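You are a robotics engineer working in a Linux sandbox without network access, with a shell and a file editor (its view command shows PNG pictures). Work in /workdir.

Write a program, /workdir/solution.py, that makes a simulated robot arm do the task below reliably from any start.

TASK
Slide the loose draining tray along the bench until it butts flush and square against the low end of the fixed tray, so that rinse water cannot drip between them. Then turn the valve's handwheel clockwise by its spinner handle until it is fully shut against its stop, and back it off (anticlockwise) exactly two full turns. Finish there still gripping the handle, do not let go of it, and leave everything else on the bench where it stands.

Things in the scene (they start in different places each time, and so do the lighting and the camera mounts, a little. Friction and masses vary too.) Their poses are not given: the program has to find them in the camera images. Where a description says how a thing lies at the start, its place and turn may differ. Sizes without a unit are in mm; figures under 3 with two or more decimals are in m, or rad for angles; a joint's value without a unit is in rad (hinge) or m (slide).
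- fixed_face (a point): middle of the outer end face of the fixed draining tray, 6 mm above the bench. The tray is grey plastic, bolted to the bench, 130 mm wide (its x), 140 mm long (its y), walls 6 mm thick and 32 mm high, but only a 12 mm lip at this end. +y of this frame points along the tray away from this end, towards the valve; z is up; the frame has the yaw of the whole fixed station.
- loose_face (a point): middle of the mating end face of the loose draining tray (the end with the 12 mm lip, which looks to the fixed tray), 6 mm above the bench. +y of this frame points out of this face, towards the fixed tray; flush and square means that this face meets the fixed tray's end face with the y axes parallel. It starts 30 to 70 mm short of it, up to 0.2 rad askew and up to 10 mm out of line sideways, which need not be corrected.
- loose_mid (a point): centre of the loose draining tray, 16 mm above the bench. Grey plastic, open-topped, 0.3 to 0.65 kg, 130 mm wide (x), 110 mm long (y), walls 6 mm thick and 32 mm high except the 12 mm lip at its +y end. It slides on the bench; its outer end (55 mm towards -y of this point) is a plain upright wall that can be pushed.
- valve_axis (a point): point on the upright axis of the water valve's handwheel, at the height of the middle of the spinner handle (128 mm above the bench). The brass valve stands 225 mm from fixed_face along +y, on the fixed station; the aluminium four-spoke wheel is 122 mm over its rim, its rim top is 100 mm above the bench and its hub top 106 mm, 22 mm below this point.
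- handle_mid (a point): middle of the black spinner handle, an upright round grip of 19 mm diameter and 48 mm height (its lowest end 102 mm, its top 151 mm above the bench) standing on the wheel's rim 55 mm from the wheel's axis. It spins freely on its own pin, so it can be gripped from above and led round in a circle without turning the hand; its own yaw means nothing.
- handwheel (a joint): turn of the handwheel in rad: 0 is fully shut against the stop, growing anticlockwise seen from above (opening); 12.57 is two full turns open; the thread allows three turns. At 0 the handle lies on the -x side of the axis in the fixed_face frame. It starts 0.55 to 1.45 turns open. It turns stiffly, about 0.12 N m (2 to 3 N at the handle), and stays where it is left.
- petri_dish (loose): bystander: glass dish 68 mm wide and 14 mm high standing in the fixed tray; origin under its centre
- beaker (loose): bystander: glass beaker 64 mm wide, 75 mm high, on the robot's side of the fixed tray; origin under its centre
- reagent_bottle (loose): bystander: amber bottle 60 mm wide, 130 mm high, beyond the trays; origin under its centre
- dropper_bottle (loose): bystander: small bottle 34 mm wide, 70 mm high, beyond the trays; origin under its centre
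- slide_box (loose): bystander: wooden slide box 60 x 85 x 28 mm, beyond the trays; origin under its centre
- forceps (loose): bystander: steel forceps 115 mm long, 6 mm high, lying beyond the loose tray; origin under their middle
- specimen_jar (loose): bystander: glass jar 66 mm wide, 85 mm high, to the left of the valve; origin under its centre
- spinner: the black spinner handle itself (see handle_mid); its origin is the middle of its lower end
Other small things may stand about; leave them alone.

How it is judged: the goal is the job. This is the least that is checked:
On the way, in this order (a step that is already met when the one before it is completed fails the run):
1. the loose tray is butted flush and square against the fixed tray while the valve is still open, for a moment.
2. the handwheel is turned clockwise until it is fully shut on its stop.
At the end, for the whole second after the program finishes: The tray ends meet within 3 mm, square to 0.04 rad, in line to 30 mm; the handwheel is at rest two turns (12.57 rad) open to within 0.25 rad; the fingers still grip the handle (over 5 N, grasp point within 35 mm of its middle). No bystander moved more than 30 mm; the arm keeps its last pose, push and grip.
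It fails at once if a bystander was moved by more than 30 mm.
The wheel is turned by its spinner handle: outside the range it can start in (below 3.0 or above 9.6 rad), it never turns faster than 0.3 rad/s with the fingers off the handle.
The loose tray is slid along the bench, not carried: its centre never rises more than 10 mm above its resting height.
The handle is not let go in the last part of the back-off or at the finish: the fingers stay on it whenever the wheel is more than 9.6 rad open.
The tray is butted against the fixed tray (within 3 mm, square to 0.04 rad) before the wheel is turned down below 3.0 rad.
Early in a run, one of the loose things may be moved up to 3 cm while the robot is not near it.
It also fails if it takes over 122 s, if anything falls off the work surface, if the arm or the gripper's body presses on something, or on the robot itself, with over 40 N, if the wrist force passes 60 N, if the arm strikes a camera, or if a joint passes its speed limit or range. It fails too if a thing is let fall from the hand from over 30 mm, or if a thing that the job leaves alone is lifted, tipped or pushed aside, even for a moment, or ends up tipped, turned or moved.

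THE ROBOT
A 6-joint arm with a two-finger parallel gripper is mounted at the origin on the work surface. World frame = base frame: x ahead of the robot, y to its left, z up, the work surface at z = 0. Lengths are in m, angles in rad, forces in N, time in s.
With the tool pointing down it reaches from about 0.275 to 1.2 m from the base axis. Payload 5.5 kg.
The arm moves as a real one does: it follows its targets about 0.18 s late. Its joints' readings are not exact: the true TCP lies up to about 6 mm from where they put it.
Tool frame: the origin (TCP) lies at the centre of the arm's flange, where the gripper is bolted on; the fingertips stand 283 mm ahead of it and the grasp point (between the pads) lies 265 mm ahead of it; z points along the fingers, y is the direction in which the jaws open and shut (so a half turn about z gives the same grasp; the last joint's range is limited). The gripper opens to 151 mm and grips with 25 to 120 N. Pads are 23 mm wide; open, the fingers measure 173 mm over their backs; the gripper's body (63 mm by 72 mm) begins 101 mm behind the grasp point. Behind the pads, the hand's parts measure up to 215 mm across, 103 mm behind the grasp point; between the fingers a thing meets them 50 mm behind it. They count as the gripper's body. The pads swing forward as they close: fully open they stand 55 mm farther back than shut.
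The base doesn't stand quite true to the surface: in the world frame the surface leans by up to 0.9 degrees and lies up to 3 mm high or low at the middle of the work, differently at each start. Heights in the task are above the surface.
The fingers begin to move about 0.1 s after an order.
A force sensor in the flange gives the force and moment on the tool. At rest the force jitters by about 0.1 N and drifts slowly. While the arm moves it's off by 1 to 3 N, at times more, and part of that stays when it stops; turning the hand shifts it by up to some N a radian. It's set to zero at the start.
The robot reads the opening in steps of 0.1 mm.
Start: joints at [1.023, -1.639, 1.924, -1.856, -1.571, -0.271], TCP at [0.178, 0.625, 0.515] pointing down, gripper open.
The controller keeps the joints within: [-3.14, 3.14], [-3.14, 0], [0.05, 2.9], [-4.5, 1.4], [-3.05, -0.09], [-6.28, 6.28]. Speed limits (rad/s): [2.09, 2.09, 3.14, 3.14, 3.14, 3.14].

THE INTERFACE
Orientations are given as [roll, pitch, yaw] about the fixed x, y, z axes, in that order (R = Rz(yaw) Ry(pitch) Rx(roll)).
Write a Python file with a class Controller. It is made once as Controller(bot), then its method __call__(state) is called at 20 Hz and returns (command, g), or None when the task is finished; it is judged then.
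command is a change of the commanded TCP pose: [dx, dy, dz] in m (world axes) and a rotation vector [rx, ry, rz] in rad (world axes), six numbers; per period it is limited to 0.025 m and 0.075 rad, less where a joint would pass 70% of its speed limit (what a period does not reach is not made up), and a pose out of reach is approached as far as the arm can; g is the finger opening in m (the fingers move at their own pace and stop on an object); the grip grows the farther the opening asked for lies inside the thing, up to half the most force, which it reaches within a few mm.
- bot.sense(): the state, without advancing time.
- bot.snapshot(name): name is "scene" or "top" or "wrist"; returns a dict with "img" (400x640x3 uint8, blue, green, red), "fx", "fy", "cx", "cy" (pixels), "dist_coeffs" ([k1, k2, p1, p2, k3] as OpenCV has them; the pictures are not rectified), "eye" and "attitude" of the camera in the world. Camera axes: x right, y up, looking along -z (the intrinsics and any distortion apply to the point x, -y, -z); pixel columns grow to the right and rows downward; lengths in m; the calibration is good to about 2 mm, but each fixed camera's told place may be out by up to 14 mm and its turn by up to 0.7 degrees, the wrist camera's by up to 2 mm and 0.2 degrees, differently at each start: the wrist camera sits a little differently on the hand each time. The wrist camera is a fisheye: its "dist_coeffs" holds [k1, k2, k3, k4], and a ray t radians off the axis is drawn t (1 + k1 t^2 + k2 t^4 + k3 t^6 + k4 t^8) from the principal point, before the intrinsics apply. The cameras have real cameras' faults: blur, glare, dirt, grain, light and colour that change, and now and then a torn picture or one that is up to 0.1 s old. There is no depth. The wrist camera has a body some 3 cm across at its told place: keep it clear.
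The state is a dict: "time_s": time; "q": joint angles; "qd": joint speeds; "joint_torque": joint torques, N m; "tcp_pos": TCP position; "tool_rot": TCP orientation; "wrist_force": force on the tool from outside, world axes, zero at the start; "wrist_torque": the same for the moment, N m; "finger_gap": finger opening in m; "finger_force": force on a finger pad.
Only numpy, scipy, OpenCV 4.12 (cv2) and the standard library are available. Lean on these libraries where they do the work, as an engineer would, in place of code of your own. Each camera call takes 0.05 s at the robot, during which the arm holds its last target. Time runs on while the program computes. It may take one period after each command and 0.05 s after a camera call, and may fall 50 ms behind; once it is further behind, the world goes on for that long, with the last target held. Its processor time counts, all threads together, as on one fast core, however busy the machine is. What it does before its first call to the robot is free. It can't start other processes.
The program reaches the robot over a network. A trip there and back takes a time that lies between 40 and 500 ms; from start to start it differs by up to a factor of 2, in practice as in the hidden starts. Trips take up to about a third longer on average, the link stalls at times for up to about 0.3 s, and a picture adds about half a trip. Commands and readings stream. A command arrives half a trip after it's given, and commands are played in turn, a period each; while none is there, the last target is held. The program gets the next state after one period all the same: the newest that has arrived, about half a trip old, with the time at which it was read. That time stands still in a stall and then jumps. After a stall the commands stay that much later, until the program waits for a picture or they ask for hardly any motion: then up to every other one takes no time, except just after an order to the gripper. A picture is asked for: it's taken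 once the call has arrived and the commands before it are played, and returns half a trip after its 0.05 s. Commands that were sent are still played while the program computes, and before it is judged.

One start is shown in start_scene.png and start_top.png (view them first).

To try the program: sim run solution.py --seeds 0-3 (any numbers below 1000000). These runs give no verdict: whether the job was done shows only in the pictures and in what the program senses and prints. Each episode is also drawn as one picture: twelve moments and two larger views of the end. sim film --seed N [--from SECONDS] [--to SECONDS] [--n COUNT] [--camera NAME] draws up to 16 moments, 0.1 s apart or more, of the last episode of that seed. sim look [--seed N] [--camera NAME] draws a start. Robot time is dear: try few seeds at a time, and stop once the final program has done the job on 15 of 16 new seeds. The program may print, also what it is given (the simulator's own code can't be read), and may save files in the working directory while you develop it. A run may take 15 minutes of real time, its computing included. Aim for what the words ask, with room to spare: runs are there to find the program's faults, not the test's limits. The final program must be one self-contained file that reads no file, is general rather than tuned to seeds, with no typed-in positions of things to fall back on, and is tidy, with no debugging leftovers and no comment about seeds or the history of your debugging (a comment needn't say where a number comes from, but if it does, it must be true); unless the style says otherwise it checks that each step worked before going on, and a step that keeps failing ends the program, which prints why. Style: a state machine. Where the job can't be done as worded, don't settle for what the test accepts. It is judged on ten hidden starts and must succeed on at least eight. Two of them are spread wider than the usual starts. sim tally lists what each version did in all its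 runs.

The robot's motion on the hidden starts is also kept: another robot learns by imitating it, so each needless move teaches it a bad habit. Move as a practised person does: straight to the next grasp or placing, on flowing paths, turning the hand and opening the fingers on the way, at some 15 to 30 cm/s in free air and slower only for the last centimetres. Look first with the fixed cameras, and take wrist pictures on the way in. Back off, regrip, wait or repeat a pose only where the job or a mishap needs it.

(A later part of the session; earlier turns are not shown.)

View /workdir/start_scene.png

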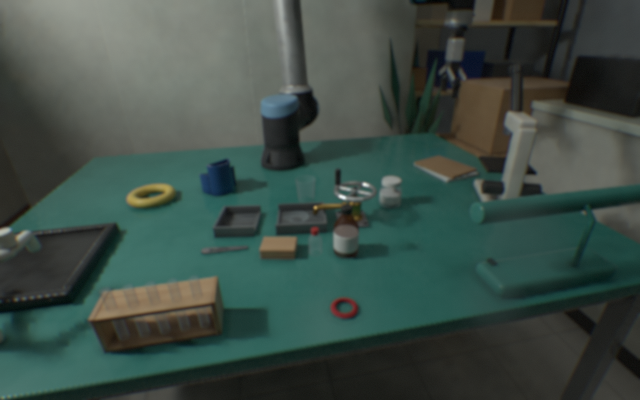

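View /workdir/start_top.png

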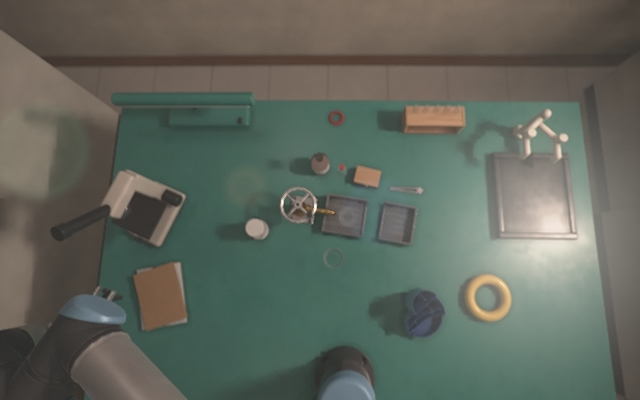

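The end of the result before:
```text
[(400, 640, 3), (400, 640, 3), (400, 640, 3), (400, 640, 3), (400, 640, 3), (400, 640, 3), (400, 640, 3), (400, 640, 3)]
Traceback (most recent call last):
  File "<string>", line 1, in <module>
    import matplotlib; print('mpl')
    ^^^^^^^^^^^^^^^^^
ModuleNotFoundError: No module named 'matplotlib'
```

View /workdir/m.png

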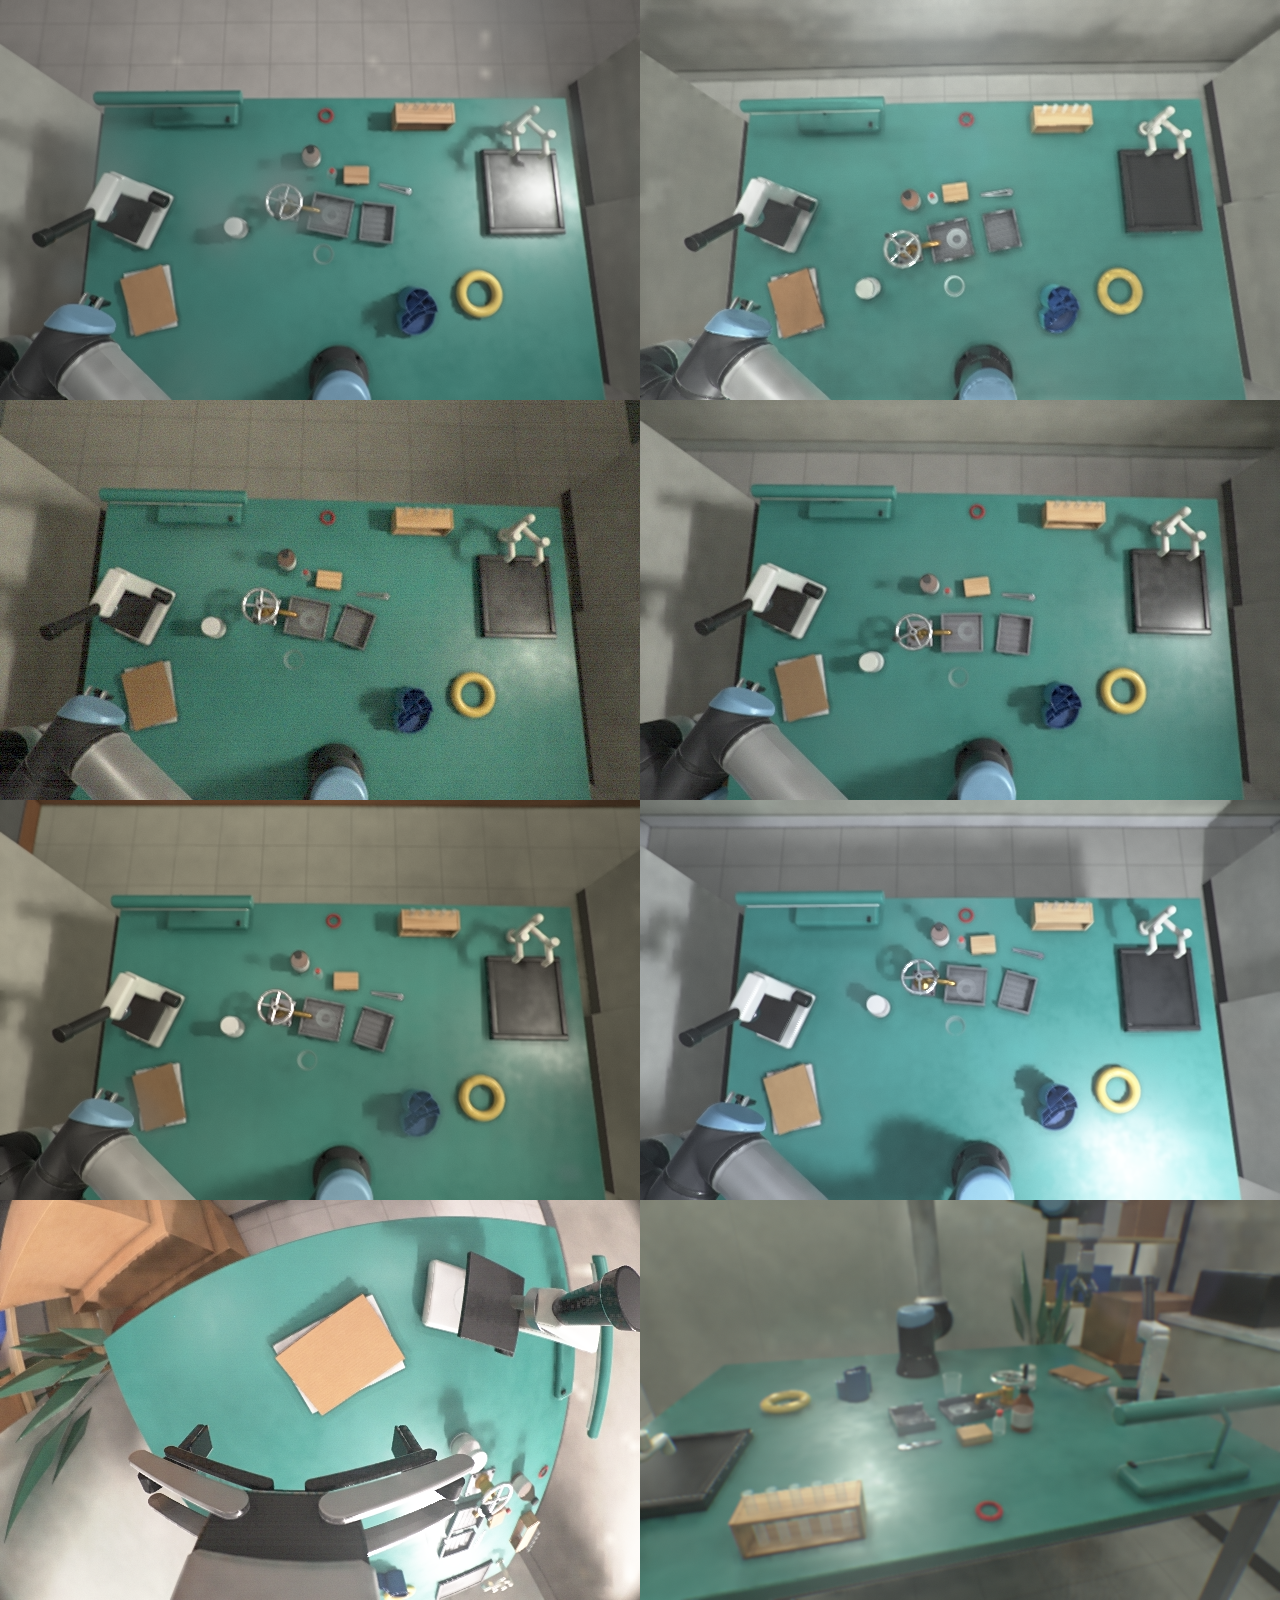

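```bash
cd /workdir; mkdir -p data; cat > probe.py <<'E'
import numpy as np, pickle, time, os
from scipy.spatial.transform import Rotation as R
class Controller:
    def __init__(s,bot):
        s.bot=bot; s.log=[]; s.pics=[]; s.g=s.run()
    def snap(s,n):
        t0=s.bot.sense()['time_s']; p=s.bot.snapshot(n); p['name']=n; p['st']=s.bot.sense(); s.pics.append(p)
        print(n,t0,p['st']['time_s'],np.round(p['eye'],3),np.round(p['attitude'],3))
    def mv(s,d,yaw,n,g):
        u=np.linspace(0,1,n+1); u=np.diff(3*u**2-2*u**3)
        for k in u: yield list(np.array(d)*k)+[0,0,yaw*k],g
        for k in range(6): yield [0]*6,g
    def run(s):
        print(s.st)
        for n in ['top','scene','top','wrist']: s.snap(n)
        for p in s.pics: print({k:v for k,v in p.items() if k not in('img','st')})
        yield from s.mv([.24,-.45,0],0,45,.08); s.snap('wrist')
        yield from s.mv([.08,-.2,-.02],0,25,.04); s.snap('wrist')
        yield from s.mv([.04,-.2,-.08],0,25,.0); s.snap('wrist'); s.snap('scene')
        print(s.st)
        pickle.dump((s.pics,s.log),open('data/probe_%d.pkl'%int(abs(s.pics[0]['eye'][0]*1e6)),'wb'))
    def __call__(s,st):
        s.st=st; c=next(s.g,None); s.log.append((st,c)); return c
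E
time sim run probe.py --seeds 0-1; ls data pics
```

```text
seed 0: ran (10.45 s)
  peaks (forces smoothed over 0.04 s; joint_speed as a share of its limit): {'wrist_N': 1.94, 'joint_speed': 0.35}
  printed:
    {'time_s': 0.0, 'q': array([ 1.02298692, -1.63870703,  1.92422505, -1.8562951 , -1.57080026,
           -0.27103423]), 'qd': array([ 0.00065798, -0.00055584, -0.00179486, -0.00039581, -0.00189234,
            0.0001282 ]), 'joint_torque': array([ 4.59832863e-02, -4.08007472e+01, -4.71105868e+01, -4.53053611e+00,
           -2.32070094e-02,  5.94160710e-03]), 'tcp_pos': array([0.17764254, 0.62526049, 0.51519796]), 'tool_rot': array([-3.14159129e+00,  1.95943438e-05,  1.29402115e+00]), 'wrist_force': array([0., 0., 0.]), 'wrist_torque': array([-3.08109206e-05, -4.33519496e-04,  2.62240452e-04]), 'finger_force': 0.0, 'finger_gap': 0.150766}
    top 0.0 0.2667 [0.371 0.04  1.23 ] [ 0.17   0.007 -1.584]
    scene 0.2667 0.7167 [ 1.363 -0.125  0.512] [ 1.118 -0.018  1.357]
    top 0.7167 1.15 [0.371 0.04  1.23 ] [ 0.17   0.007 -1.584]
    wrist 1.15 1.5833 [0.22  0.715 0.455] [-0.368  0.    -0.278]
    {'fx': 360.09444444444443, 'fy': 359.6388888888889, 'cx': 323.3777777777778, 'cy': 199.73888888888888, 'dist_coeffs': array([-0.0562 ,  0.06441,  0.0006 ,  0.00081, -0.02084]), 'eye': array([0.37091143, 0.03971942, 1.23013648]), 'attitude': array([ 0.17023744,  0.00716372, -1.58378912]), 'name': 'top'}
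    {'fx': 334.0, 'fy': 334.0, 'cx': 324.92857142857144, 'cy': 200.92857142857142, 'dist_coeffs': array([-0.0207,  0.    ,  0.    ,  0.    ,  0.    ]), 'eye': array([ 1.36317451, -0.12458674,  0.51205322]), 'attitude': array([ 1.11781444, -0.0177966 ,  1.35718209]), 'name': 'scene'}
    {'fx': 360.09444444444443, 'fy': 359.6388888888889, 'cx': 323.3777777777778, 'cy': 199.73888888888888, 'dist_coeffs': array([-0.0562 ,  0.06441,  0.0006 ,  0.00081, -0.02084]), 'eye': array([0.37091143, 0.03971942, 1.23013648]), 'attitude': array([ 0.17023744,  0.00716372, -1.58378912]), 'name': 'top'}
    {'fx': 247.508, 'fy': 247.56799999999998, 'cx': 319.156, 'cy': 197.292, 'dist_coeffs': array([-0.02238,  0.00092, -0.00021, -0.00045]), 'eye': array([0.21950186, 0.71528344, 0.45499574]), 'attitude': array([-3.68444513e-01,  1.14961485e-04, -2.77587887e-01]), 'name': 'wrist'}
    wrist 4.075 4.5 [0.459 0.266 0.455] [-0.368  0.    -0.278]
    wrist 6.0667 6.575 [0.539 0.066 0.435] [-0.368  0.    -0.278]
    wrist 8.125 8.5167 [ 0.579 -0.134  0.355] [-0.368  0.    -0.278]
    scene 8.5167 9.0333 [ 1.363 -0.125  0.512] [ 1.118 -0.018  1.357]
    {'time_s': 8.125, 'q': array([-0.68170471, -1.71055084,  2.16444251, -2.02438009, -1.57082171,
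           -1.97548722]), 'qd': array([-0.13791446,  0.15472624, -0.04027473, -0.11488015, -0.00124658,
           -0.13872288]), 'joint_torque': array([  5.25607908, -37.17275066, -44.32434998,  -4.16600739,
             0.08181628,   0.42639136]), 'tcp_pos': array([ 0.53497255, -0.21004336,  0.42106009]), 'tool_rot': array([-3.14129962e+00, -9.78982418e-05,  1.29378250e+00]), 'wrist_force': array([-0.71497476, -0.31194059, -0.04517994]), 'wrist_torque': array([-0.12468291, -0.02092965, -0.00757715]), 'finger_force': 0.0, 'finger_gap': 0.0}
seed 1: ran (9.73 s)
  peaks (forces smoothed over 0.04 s; joint_speed as a share of its limit): {'wrist_N': 1.14, 'joint_speed': 0.35}
  printed:
    {'time_s': 0.0, 'q': array([ 1.02300273, -1.63869264,  1.92420281, -1.85631102, -1.57079589,
           -0.27099202]), 'qd': array([-0.00024966,  0.00031638, -0.0012882 , -0.00037532,  0.00170188,
            0.00123423]), 'joint_torque': array([-6.56695568e-01, -3.96333414e+01, -4.73220970e+01, -4.57225316e+00,
           -2.43774610e-02,  1.35295009e-02]), 'tcp_pos': array([0.1776389 , 0.62527452, 0.51520571]), 'tool_rot': array([ 3.14159187e+00, -4.47690230e-06,  1.29399475e+00]), 'wrist_force': array([0., 0., 0.]), 'wrist_torque': array([0.00502474, 0.00334963, 0.00189338]), 'finger_force': 0.0, 'finger_gap': 0.150766}
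    top 0.0 0.2417 [0.359 0.065 1.245] [ 0.167  0.009 -1.591]
    scene 0.2417 0.5917 [ 1.375 -0.139  0.455] [ 1.158 -0.009  1.328]
    top 0.5917 0.9333 [0.359 0.065 1.245] [ 0.167  0.009 -1.591]
    wrist 0.9333 1.2833 [0.22  0.715 0.455] [-0.368  0.    -0.278]
    {'fx': 360.09444444444443, 'fy': 359.6388888888889, 'cx': 323.3777777777778, 'cy': 199.73888888888888, 'dist_coeffs': array([-0.0562 ,  0.06441,  0.0006 ,  0.00081, -0.02084]), 'eye': array([0.35864097, 0.06460471, 1.24461392]), 'attitude': array([ 0.16724154,  0.00851586, -1.59050527]), 'name': 'top'}
    {'fx': 334.0, 'fy': 334.0, 'cx': 324.92857142857144, 'cy': 200.92857142857142, 'dist_coeffs': array([-0.0207,  0.    ,  0.    ,  0.    ,  0.    ]), 'eye': array([ 1.37499402, -0.13900479,  0.4549136 ]), 'attitude': array([ 1.15773565, -0.00856072,  1.32831679]), 'name': 'scene'}
    {'fx': 360.09444444444443, 'fy': 359.6388888888889, 'cx': 323.3777777777778, 'cy': 199.73888888888888, 'dist_coeffs': array([-0.0562 ,  0.06441,  0.0006 ,  0.00081, -0.02084]), 'eye': array([0.35864097, 0.06460471, 1.24461392]), 'attitude': array([ 0.16724154,  0.00851586, -1.59050527]), 'name': 'top'}
    {'fx': 247.508, 'fy': 247.56799999999998, 'cx': 319.156, 'cy': 197.292, 'dist_coeffs': array([-0.02238,  0.00092, -0.00021, -0.00045]), 'eye': array([0.21950147, 0.71528387, 0.45499788]), 'attitude': array([-3.68444559e-01,  1.15080244e-04, -2.77587852e-01]), 'name': 'wrist'}
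    wrist 3.825 4.1917 [0.459 0.266 0.455] [-0.368  0.    -0.278]
    wrist 5.7333 6.1083 [0.539 0.066 0.435] [-0.368  0.    -0.278]
    wrist 7.6667 7.9667 [ 0.579 -0.134  0.355] [-0.368  0.    -0.278]
    scene 7.9667 8.3333 [ 1.375 -0.139  0.455] [ 1.158 -0.009  1.328]
    {'time_s': 7.6667, 'q': array([-0.68860981, -1.70276005,  2.16246702, -2.03016259, -1.57085055,
           -1.9823548 ]), 'qd': array([-0.09666234,  0.11144957, -0.0296725 , -0.08214511,  0.00014781,
           -0.09792239]), 'joint_torque': array([  5.92636732, -38.31027555, -44.1895601 ,  -4.17170263,
             0.16244335,   0.42974668]), 'tcp_pos': array([ 0.53602699, -0.21580866,  0.41872291]), 'tool_rot': array([-3.14125870e+00, -8.66012463e-05,  1.29374499e+00]), 'wrist_force': array([ 0.28264634, -1.52096347, -0.28335581]), 'wrist_torque': array([-0.16744568, -0.04584467, -0.00099392]), 'finger_force': 0.0, 'finger_gap': 0.0}
seed 0 drawn, picture: /workdir/pics/film_2_0.png
seed 1 drawn, picture: /workdir/pics/film_2_1.png
2 run
data:
probe_358640.pkl
probe_370911.pkl

pics:
film_2_0.png
film_2_1.png
look_1.png
look_2.png
look_3.png
look_4.png
look_5.png
look_6.png
look_7.png
look_8.png

real	0m13.644s
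user	0m0.040s
sys	0m0.013s
```

```bash
cd /workdir; python3 -c "
import cv2,numpy as np,pickle,glob
cols=[]
for f in sorted(glob.glob('data/probe*')):
    P,L=pickle.load(open(f,'rb'))
    cols.append(np.vstack([p['img'] for p in P[4:8]]))
cv2.imwrite('m.png',np.hstack(cols))
for st,c in L[::3]: print(round(st['time_s'],3),np.round(st['tcp_pos'],4),np.round(c[0][:3],4) if c else 0,np.round(st['wrist_force'],1),st['finger_gap'])
"
```

View /workdir/m.png

```text
0.0 [0.1776 0.6253 0.5152] [ 0.0004 -0.0007  0.    ] [0. 0. 0.] 0.150766
1.742 [0.1776 0.6253 0.5152] [ 0.0023 -0.0043  0.    ] [-0.   0.   0.3] 0.150766
1.867 [0.1776 0.6253 0.5152] [ 0.004  -0.0074  0.    ] [ 0.2 -0.   0.1] 0.150766
2.025 [0.1783 0.624  0.5152] [ 0.0053 -0.01    0.    ] [-0.3  1.3 -0.6] 0.141812
2.15 [0.1816 0.618  0.5152] [ 0.0064 -0.012   0.    ] [-1.1  1.8 -0.7] 0.124267
2.3 [0.1899 0.6026 0.5152] [ 0.0072 -0.0135  0.    ] [-0.9  2.1  0.2] 0.096558
2.442 [0.2021 0.5801 0.5153] [ 0.0077 -0.0145  0.    ] [-0.6  1.8 -1. ] 0.079981
2.625 [0.2231 0.5415 0.5155] [ 0.008 -0.015  0.   ] [-0.2 -0.1 -0.4] 0.079981
2.8 [0.2406 0.5084 0.5155] [ 0.0079 -0.0149  0.    ] [-0.1  1.3 -1.2] 0.079981
2.892 [0.2519 0.4876 0.5155] [ 0.0076 -0.0143  0.    ] [-0.7  0.   0.4] 0.079981
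3.092 [0.2817 0.4327 0.5156] [ 0.007  -0.0131  0.    ] [-0.3  2.2  0.3] 0.079981
3.225 [0.3027 0.3934 0.5155] [ 0.0061 -0.0114  0.    ] [-0.3 -1.   0.5] 0.079981
3.392 [0.3288 0.3446 0.5155] [ 0.0049 -0.0092  0.    ] [-1.1 -0.2  0.1] 0.079981
3.492 [0.3439 0.3163 0.5154] [ 0.0034 -0.0064  0.    ] [-0.2  1.  -0.8] 0.079981
3.65 [0.366  0.2744 0.5153] [ 0.0017 -0.0031  0.    ] [-0.8  0.2 -0.7] 0.079981
3.817 [0.3861 0.2361 0.5153] [0 0 0] [ 1.4 -0.2 -0.2] 0.079981
3.975 [0.4013 0.2071 0.5152] [0 0 0] [ 0.1 -0.5 -0.3] 0.079981
4.075 [0.4084 0.1934 0.5152] [ 0.0004 -0.0009 -0.0001] [ 0.5 -0.8  0.3] 0.079981
4.717 [0.4176 0.1753 0.5152] [ 0.0023 -0.0058 -0.0006] [-0.4  0.4 -0.2] 0.079981
4.825 [0.4176 0.1753 0.5152] [ 0.0037 -0.0092 -0.0009] [-0.7  0.3 -0.4] 0.079981
5.025 [0.4188 0.1725 0.5149] [ 0.0045 -0.0113 -0.0011] [-0.7  1.2 -0.4] 0.063041
5.158 [0.423  0.162  0.5139] [ 0.0048 -0.012  -0.0012] [-1.7 -0.1 -1.2] 0.041745
5.308 [0.4303 0.1443 0.5121] [ 0.0045 -0.0113 -0.0011] [ 0.7 -1.  -1.3] 0.040051
5.467 [0.439  0.1226 0.51  ] [ 0.0037 -0.0092 -0.0009] [-1.3  1.5  0.1] 0.040051
5.6 [0.4499 0.0962 0.5073] [ 0.0023 -0.0058 -0.0006] [-0.8  1.1  0.4] 0.040051
5.767 [0.4652 0.0584 0.5036] [ 0.0004 -0.0009 -0.0001] [ 0.2 -0.4  0. ] 0.040051
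5.908 [0.4775 0.0273 0.5005] [0 0 0] [ 0.3 -0.5  0.2] 0.040051
6.033 [0.4867 0.0041 0.4981] [0 0 0] [ 0.4 -0.3 -0. ] 0.040051
6.667 [ 0.4976 -0.0247  0.4952] [ 0.0009 -0.0043 -0.0017] [-0.3  0.3 -0.1] 0.040051
6.808 [ 0.4976 -0.0247  0.4952] [ 0.0016 -0.0082 -0.0033] [-0.2  0.3 -0.1] 0.040051
6.967 [ 0.4977 -0.0251  0.4951] [ 0.0022 -0.0108 -0.0043] [-0.7  0.3 -0.1] 0.032307
7.075 [ 0.498  -0.0267  0.4945] [ 0.0024 -0.0119 -0.0048] [-0.5  1.3  0.5] 0.015004
7.267 [ 0.5013 -0.0421  0.4884] [ 0.0023 -0.0117 -0.0047] [-1.   2.   0.4] 0.0
7.408 [ 0.506  -0.0646  0.4794] [ 0.002  -0.0101 -0.004 ] [-0.9  1.6  0.4] -0.0
7.567 [ 0.5128 -0.0975  0.4662] [ 0.0014 -0.0071 -0.0028] [ 0.   1.  -0.7] 0.0
7.717 [ 0.5198 -0.1321  0.4524] [ 0.0005 -0.0027 -0.0011] [-0.1  0.9 -0.4] -0.0
7.808 [ 0.524  -0.1531  0.444 ] [0 0 0] [ 0.6  0.5 -0.7] 0.0
8.0 [ 0.5315 -0.1918  0.4284] [0 0 0] [-0.8 -0.4 -0.2] 0.0
```

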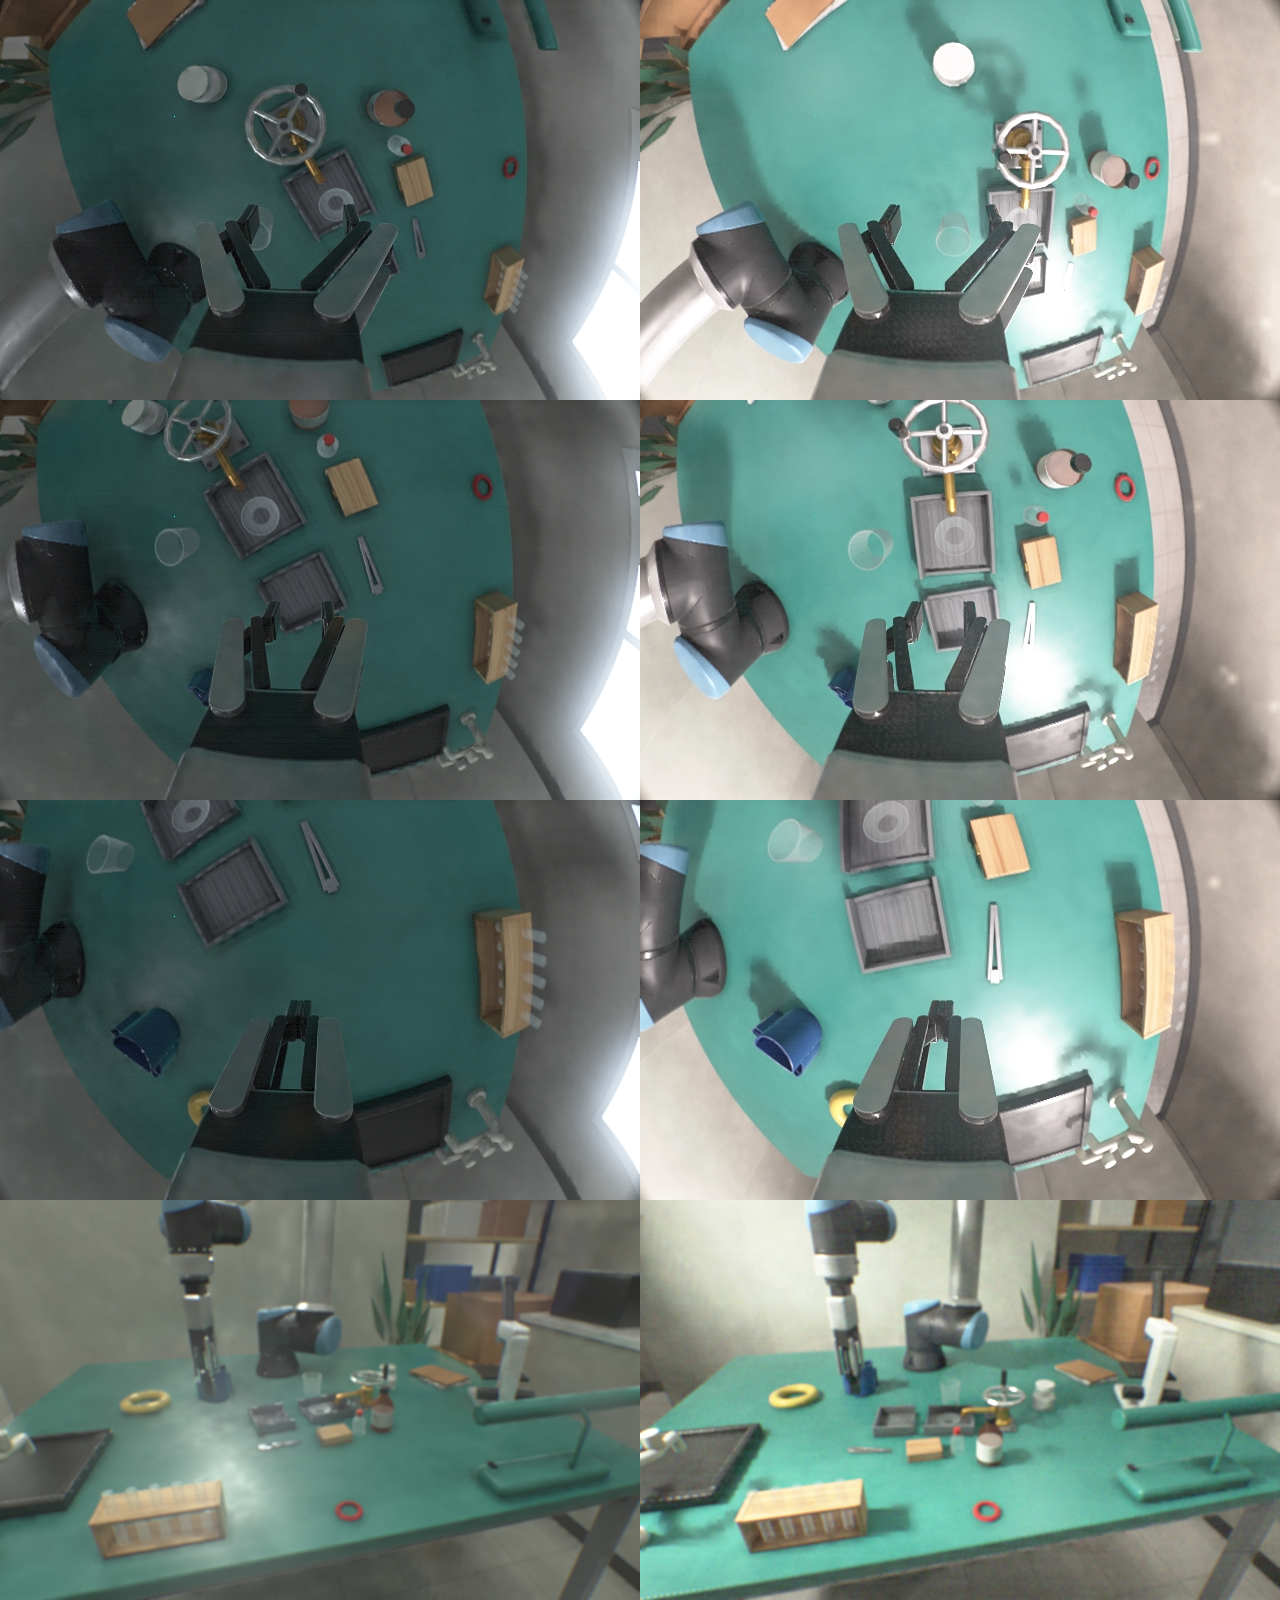

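```bash
cd /workdir; cat > t0.py <<'E'
import cv2,numpy as np,pickle,glob
D=[pickle.load(open(f,'rb')) for f in sorted(glob.glob('data/probe*'))]
def z(im,x,y,w=160): 
    c=im[y:y+w,x:x+w].astype(float); c=np.clip(c*255/np.percentile(c,99.5),0,255).astype(np.uint8)
    return cv2.resize(c,(640,640),interpolation=cv2.INTER_CUBIC)
a,b=D[0][0],D[1][0]
cv2.imwrite('m.png',np.vstack([np.hstack([z(a[4]['img'],220,60),z(a[6]['img'],140,0),z(a[0]['img'],230,160)]),np.hstack([z(b[4]['img'],320,90),z(b[6]['img'],175,20),z(b[0]['img'],250,130)])]))
E
python3 t0.py
```

View /workdir/m.png

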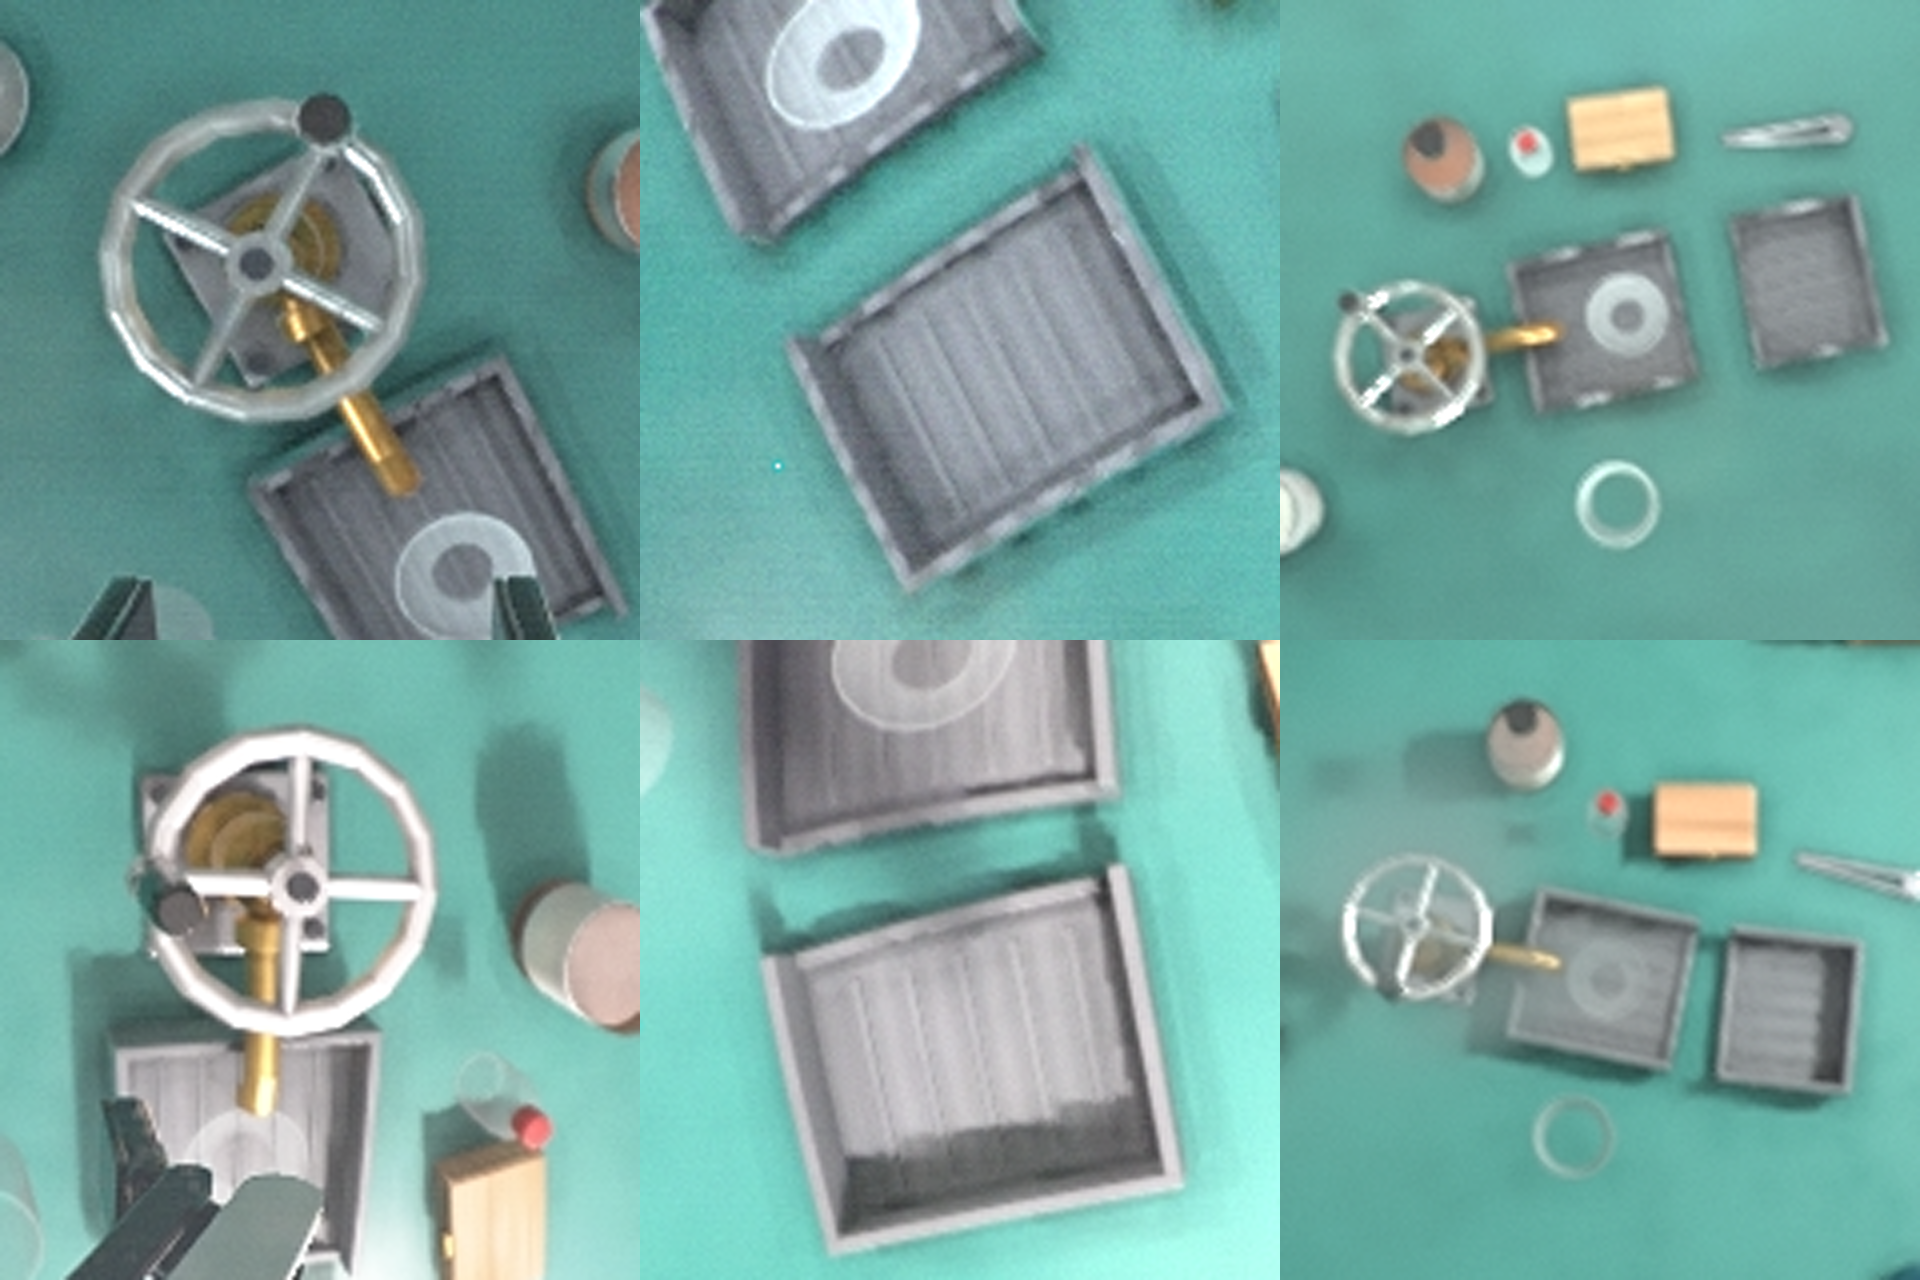

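```bash
cd /workdir; cat > part_vision.py <<'E'
"""Butt the loose draining tray against the fixed one, shut the valve, back it off two turns.

The top camera finds the station; the wrist camera measures the trays and the handwheel on the
way in; the wrist force tells when the trays meet and when the wheel is on its stop.
A pose of a thing is [x, y, z, yaw], with z the height of the bench under it.
"""
from collections import deque
from enum import Enum, auto

import cv2
import numpy as np
from scipy.interpolate import BSpline
from scipy.ndimage import gaussian_filter1d, maximum_filter
from scipy.optimize import least_squares
from scipy.spatial.transform import Rotation

cv2.setNumThreads(1)

DT = 0.05
TURN = 2 * np.pi
UP = np.array([0.0, 0.0, 1.0])

# The station (m). Each tray's frame lies in its mating face.
TRAY_HALF_WIDTH, WALL_HEIGHT, LIP_HEIGHT = 0.065, 0.032, 0.012
FIXED_END, LOOSE_END = 0.140, -0.110
VALVE_Y = 0.225
RIM_RADIUS, RIM_TUBE, RIM_HEIGHT = 0.0545, 0.006, 0.094
CRANK, HANDLE_WIDTH, HANDLE_BOTTOM, HANDLE_TOP = 0.055, 0.019, 0.102, 0.151
#CONST

# ---------------------------------------------------------------- geometry

def heading(angle):
    """Level unit vector(s) at the given angle(s) from +x."""
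    return np.stack([np.cos(angle), np.sin(angle), np.zeros_like(angle)], axis=-1)


def axes(yaw):
    """Rows: the x, y and z axes of a frame with this yaw."""
    c, s = np.cos(yaw), np.sin(yaw)
    return np.array([[c, s, 0.0], [-s, c, 0.0], [0.0, 0.0, 1.0]])


def to_world(pose, points):
    return pose[:3] + np.asarray(points) @ axes(pose[3])


def to_local(pose, points):
    return (np.asarray(points) - pose[:3]) @ axes(pose[3]).T


def unit(vectors):
    return vectors / np.linalg.norm(vectors, axis=-1, keepdims=True)


def wrap(angle):
    return (angle + np.pi) % TURN - np.pi


# ---------------------------------------------------------------- vision

class View:
    """A calibrated picture as two channels: log greenness and log brightness.

    Greenness parts grey things from the bench and is hardly touched by shadows; brightness
    stands in for it where glare washes the colour out.
    """

    def __init__(self, shot, fisheye):
        self.fisheye = fisheye
        self.eye = np.asarray(shot["eye"], float)
        self.optical = Rotation.from_euler("xyz", shot["attitude"]).as_matrix() * [1, -1, -1]
        self.matrix = np.array([[shot["fx"], 0, shot["cx"]], [0, shot["fy"], shot["cy"]], [0, 0, 1.0]])
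        self.distortion = np.asarray(shot["dist_coeffs"], float)
        blue, green, red = cv2.split(cv2.GaussianBlur(shot["img"].astype(np.float32), (0, 0), 0.7) + 8)
        self.channels = cv2.merge([np.log(green / red), np.log((blue + green + red) / 3)])

    def project(self, points):
        rays = ((points - self.eye) @ self.optical).reshape(-1, 1, 3)
        model = cv2.fisheye if self.fisheye else cv2
        pixels = model.projectPoints(rays, np.zeros(3), np.zeros(3), self.matrix, self.distortion)[0]
        return pixels.reshape(points.shape[:-1] + (2,)).astype(np.float32)

    def lookup(self, pixels):
        return cv2.remap(self.channels, pixels, None, cv2.INTER_LINEAR, borderMode=cv2.BORDER_REPLICATE)

    def sample(self, points):
        """Greenness and brightness at a 2-D array of world points."""
        return cv2.split(self.lookup(self.project(points)))


class EdgeMap:
    """The edges of a view, laid out on a level square around a point, for matching outlines."""

    CELL = 0.0025
    COARSE = 8

    def __init__(self, view, centre, half_size):
        self.eye = view.eye
        knots = int(2 * half_size / (self.CELL * self.COARSE)) + 2
        size = knots * self.COARSE
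        ticks = (np.arange(knots) - (knots - 1) / 2) * self.CELL * self.COARSE
        grid = centre + np.dstack([*np.meshgrid(ticks, ticks), np.zeros((knots, knots))])
        self.corner = centre - np.array([1, 1, 0]) * self.CELL * (size - 1) / 2
        flat = cv2.GaussianBlur(view.lookup(cv2.resize(view.project(grid), (size, size))), (0, 0), 0.8)
        dy, dx = np.gradient(flat, axis=(0, 1))
        norm = np.sqrt(dx ** 2 + dy ** 2 + np.float32([0.05, 0.08]) ** 2)
        (gx, bx), (gy, by) = cv2.split(dx / norm), cv2.split(dy / norm)
        self.field = cv2.merge([gx, gy, 0.5 * (bx ** 2 - by ** 2), bx * by])

    def match(self, points, normals, count=1):
        """The best shifts of an outline over the map, as (score, shift) pairs."""
        scale = (self.corner[2] - self.eye[2]) / (points[:, 2:] - self.eye[2])
        cells = np.rint((self.eye + (points - self.eye) * scale - self.corner)[:, :2] / self.CELL).astype(int)
        low = cells.min(axis=0)
        cols, rows = (cells - low).T
        nx, ny = unit(normals[:, :2]).T
        template = np.zeros((rows.max() + 1, cols.max() + 1, 4), np.float32)
        template[rows, cols] = np.c_[nx, ny, nx ** 2 - ny ** 2, 2 * nx * ny] / len(points)
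        scores = cv2.matchTemplate(self.field, template, cv2.TM_CCORR)
        rows, cols = np.nonzero(scores == maximum_filter(scores, 15))
        best = np.argsort(-scores[rows, cols])[:count]
        return [(scores[r, c], np.array([c - low[0], r - low[1], 0]) * self.CELL)
                for r, c in zip(rows[best], cols[best])]


def tray_outline(end):
    """The outline function of a tray whose plain wall lies at y = end in its frame."""
    w, way = TRAY_HALF_WIDTH, np.sign(end)
    sides = [([-w, 0, LIP_HEIGHT], [w, 0, LIP_HEIGHT], [0, -way, 0]),
             ([-w, end, WALL_HEIGHT], [w, end, WALL_HEIGHT], [0, way, 0]),
             ([-w, 0, WALL_HEIGHT], [-w, end, WALL_HEIGHT], [-1, 0, 0]),
             ([w, 0, WALL_HEIGHT], [w, end, WALL_HEIGHT], [1, 0, 0])]
    tops = np.vstack([np.linspace(a, b, 24)[2:-2] for a, b, _ in sides])
    outward = np.repeat([n for _, _, n in sides], len(tops) // 4, axis=0)

    def outline(pose, eye):
        points, normals = to_world(pose, tops), outward @ axes(pose[3])
        points[np.sum((eye - points) * normals, axis=1) > 0, 2] = pose[2]  # a wall in view ends at its foot
        return points, normals

    return outline


fixed_outline, loose_outline = tray_outline(FIXED_END), tray_outline(LOOSE_END)


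def rim_outline(pose, eye):
    """Points and outward normals of the outer and inner outline of the wheel's rim."""
    angles = np.linspace(0, TURN, 60, endpoint=False)
    core = pose[:3] + RIM_HEIGHT * UP + RIM_RADIUS * heading(angles)
    outward = unit(np.cross(heading(angles + np.pi / 2), eye - core))
    normals = np.vstack([outward, -outward])
    return np.vstack([core, core]) + RIM_TUBE * normals, normals


def search(edges, outline, pose, yaws):
    """The pose on an edge map at which an outline matches best."""
    found = []
    for yaw in yaws:
        score, shift = edges.match(*outline(np.r_[pose[:3], yaw], edges.eye))[0]
        found.append((score, np.r_[pose[:3] + shift, yaw]))
    return max(found, key=lambda item: item[0])[1]


def refine(view, outlines, poses, height_sigma):
    """Fit outlines that share one bench height to a view's edges.

    Returns their poses and, for each, the share of its points that lie on an edge.
    """
    height = poses[0][2]

    def unpack(params):
        return [np.array([x, y, params[0], yaw]) for x, y, yaw in params[1:].reshape(-1, 3)]

    def model(params):
        parts = [outline(pose, view.eye) for outline, pose in zip(outlines, unpack(params))]
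        return [np.vstack(column) for column in zip(*parts)]

    def misfit(params, seen, normals, weights):
        millimetres = 1000 * np.sum((model(params)[0] - seen) * normals, axis=1)
        return np.r_[weights * millimetres, (params[0] - height) / height_sigma]

    params = np.r_[height, np.ravel([pose[[0, 1, 3]] for pose in poses])]
    for reach in (0.007, 0.0035):
        points, normals = model(params)
        steps = np.arange(-reach, reach + 1e-6, 0.00025)
        green, bright = (gaussian_filter1d(profile, 2.5, order=1, mode="nearest") / 0.25 for profile in
                         view.sample(points[:, None] + steps[:, None] * normals[:, None]))
        strength = green + 0.25 * np.abs(bright)
        seen = points + steps[strength.argmax(axis=1), None] * normals
        weights = np.clip(strength.max(axis=1) / 0.05, 0, 1)
        params = least_squares(misfit, params, args=(seen, normals, weights), loss="cauchy", f_scale=0.7,
                               x_scale=np.r_[1e-3, [1e-3, 1e-3, 1e-2] * len(poses)], ftol=1e-3, max_nfev=12).x
    on_edge = (np.abs(misfit(params, seen, normals, 1)[:-1]) < 1.3) & (weights > 0.2)
    return unpack(params), on_edge.reshape(len(poses), -1).mean(axis=1)


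def find_station(view):
    """Rough pose of the fixed tray in the top view: a ring with a tray beside it. Also its score."""
    ahead = view.optical[:, 2]
    centre = view.eye - ahead * view.eye[2] / ahead[2]
    rings = EdgeMap(view, centre + RIM_HEIGHT * UP, 0.48).match(*rim_outline(centre, view.eye), count=3)
    found = []
    for ring_score, shift in rings:
        for yaw in np.arange(-0.8, 0.81, 0.05):
            pose = np.r_[centre + shift - VALVE_Y * axes(yaw)[1], yaw]
            edges = EdgeMap(view, to_world(pose, [0, FIXED_END / 2, 0.02]), 0.075 * (np.cos(yaw) + abs(np.sin(yaw))))
            score, slip = edges.match(*fixed_outline(pose, view.eye))[0]
            found.append((np.sqrt(max(ring_score * (score - 10 * np.linalg.norm(slip)), 0)), pose))
    score, pose = max(found, key=lambda item: item[0])
    return pose, score


def find_trays(view, fixed):
    """Poses of the fixed and the loose tray in a wrist view, and the poorer one's support."""
    edges = EdgeMap(view, to_world(fixed, [0, FIXED_END / 2, 0.02]), 0.125)
    fixed = search(edges, fixed_outline, fixed, fixed[3] + np.linspace(-0.12, 0.12, 7))
    loose = np.r_[to_world(fixed, [0, -0.05, 0]), fixed[3]]
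    edges = EdgeMap(view, to_world(loose, [0, LOOSE_END / 2, 0.02]), 0.135)
    loose = search(edges, loose_outline, loose, fixed[3] + np.linspace(-0.45, 0.45, 19))
    (fixed, loose), support = refine(view, [fixed_outline, loose_outline], [fixed, loose], 0.005)
    return fixed, loose, support.min()


def find_wheel(view, fixed):
    """Foot of the valve's axis in a wrist view, and the support of the fit."""
    pose = np.r_[to_world(fixed, [0, VALVE_Y, 0]), 0]
    pose = search(EdgeMap(view, pose[:3] + RIM_HEIGHT * UP, 0.07), rim_outline, pose, [0])
    (pose,), support = refine(view, [rim_outline], [pose], 0.002)
    return pose[:3], support[0]


def find_handle(view, axis):
    """Bearing of the handle from the axis, and by how much its spoke's end is the darkest of the four."""
    hub = axis + RIM_HEIGHT * UP
    angles = np.radians(np.arange(360.0))
    spokes = hub + heading(angles)[:, None] * np.linspace(0.020, 0.043, 12)[:, None]
    beside = 0.007 * heading(angles + np.pi / 2)[:, None]

    def metal(points):
        green, bright = view.sample(points)
        return bright - green

    on, left, right = metal(spokes), metal(spokes + beside), metal(spokes - beside)
    ridge = np.tanh(2 * (on - np.maximum(left, right))).mean(axis=1).reshape(4, 90).mean(axis=0)
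    bearings = angles[gaussian_filter1d(ridge, 3, mode="wrap").argmax()] + np.arange(4) * np.pi / 2

    disc = 0.003 * heading(np.linspace(0, TURN, 8, endpoint=False))
    ends = axis + CRANK * heading(bearings)[:, None] + disc
    _, foot_bright = view.sample(ends + RIM_HEIGHT * UP)
    top_green, top_bright = view.sample(ends + HANDLE_TOP * UP)
    light = np.median(foot_bright, axis=1) + np.median(top_green + 0.5 * top_bright, axis=1)
    first, second = np.argsort(light)[:2]
    return bearings[first], light[second] - light[first]
E
cat > t1.py <<'E'
from part_vision import *
import pickle,glob,time
np.set_printoptions(precision=4,suppress=True)
def draw(v,img,pts,S=3):
    im=cv2.resize(img,None,fx=S,fy=S,interpolation=cv2.INTER_CUBIC)
    P=(v.project(pts)+.5)*S-.5
    for p in P: cv2.circle(im,tuple(np.rint(p).astype(int)),1,(0,0,255),-1)
    c=(P.min(0)+P.max(0))/2
    return cv2.getRectSubPix(im,(600,600),tuple(map(float,c)))
if __name__=='__main__':
  rows=[]
  for f in sorted(glob.glob('data/probe*')):
    P,L=pickle.load(open(f,'rb'))
    t=time.process_time(); v=View(P[0],False); st,sc=find_station(v); print(st,sc,time.process_time()-t)
    a=draw(v,P[0]['img'],fixed_outline(st,v.eye)[0])
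    t=time.process_time(); v=View(P[5],True); fx,lo,s=find_trays(v,st); print(fx,lo,s,time.process_time()-t)
    b=draw(v,P[5]['img'],np.vstack([fixed_outline(fx,v.eye)[0],loose_outline(lo,v.eye)[0]]))
    print(find_trays(View(P[6],True),st))
    t=time.process_time(); v=View(P[4],True); ax,s=find_wheel(v,fx); h,m=find_handle(v,ax); print(ax,to_local(fx,ax),s,h,m,time.process_time()-t)
    print(find_wheel(View(P[5],True),fx))
    c=draw(v,P[4]['img'],np.vstack([rim_outline(ax,v.eye)[0],ax+CRANK*heading(h)+HANDLE_TOP*UP+.0095*heading(np.arange(16)*TURN/16)]))
    rows.append(np.hstack([a,b,c]))
    # lag
    from scipy.signal import lsim
    n=52;T=np.array([s['time_s'] for s,c in L[1:n]]);Y=np.array([s['tcp_pos'][1] for s,c in L[1:n]])-L[0][0]['tcp_pos'][1]
    U=np.r_[0,np.cumsum([c[0][1] for s,c in L[:51]])];tt=np.arange(0,4,.005);u=np.interp(tt,np.arange(52)*.05,U)
    for order in(1,2):
        def r(p):
            y=lsim(([1],np.poly1d([p[0],1]).c if order==1 else (np.poly1d([p[0],1])**2).c),u,tt)[1]
            return 1000*(np.interp(T-P[3]['st']['time_s']-p[1],tt,y)-Y)
        o=least_squares(r,[.08,.4],diff_step=1e-3);print(order,o.x,np.std(o.fun))
  cv2.imwrite('m.png',np.vstack(rows))
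E
python3 t1.py
```

View /workdir/m.png

```text
[0.4436 0.048  0.     0.2   ] 0.7593047896695057 0.316109078
[0.4478 0.033  0.     0.2122] [ 0.4571 -0.0194  0.      0.1753] 0.8625 0.1014814180000001
(array([0.4453, 0.0375, 0.    , 0.2091]), array([ 0.4561, -0.0182,  0.    ,  0.1729]), np.float64(0.5))
[0.4037 0.2539 0.0007] [0.0034 0.2252 0.0007] 0.8166666666666667 0.7853981633974483 1.0812674 0.016744668999999934
(array([ 0.401 ,  0.256 , -0.0012]), np.float64(0.5416666666666666))
1 [0.1299 0.2866] 0.5098218201082548
2 [0.0904 0.2353] 0.530014535123846
[ 0.5093 -0.0447  0.     -0.25  ] 0.7016375392655391 0.4741349429999997
[ 0.5032 -0.0451  0.     -0.1949] [ 0.4974 -0.0805  0.     -0.115 ] 0.675 0.08796064199999964
(array([ 0.5016, -0.0435,  0.    , -0.2013]), array([ 0.4963, -0.0782,  0.    , -0.106 ]), np.float64(0.75))
[0.5496 0.1748 0.001 ] [0.003  0.2247 0.001 ] 0.7416666666666667 2.879793265790644 1.1760325 0.01985752300000021
(array([0.5487, 0.1752, 0.0026]), np.float64(0.65))
1 [0.2166 0.27  ] 3.0568852420330623
2 [0.1499 0.1853] 3.0326355696034653
```

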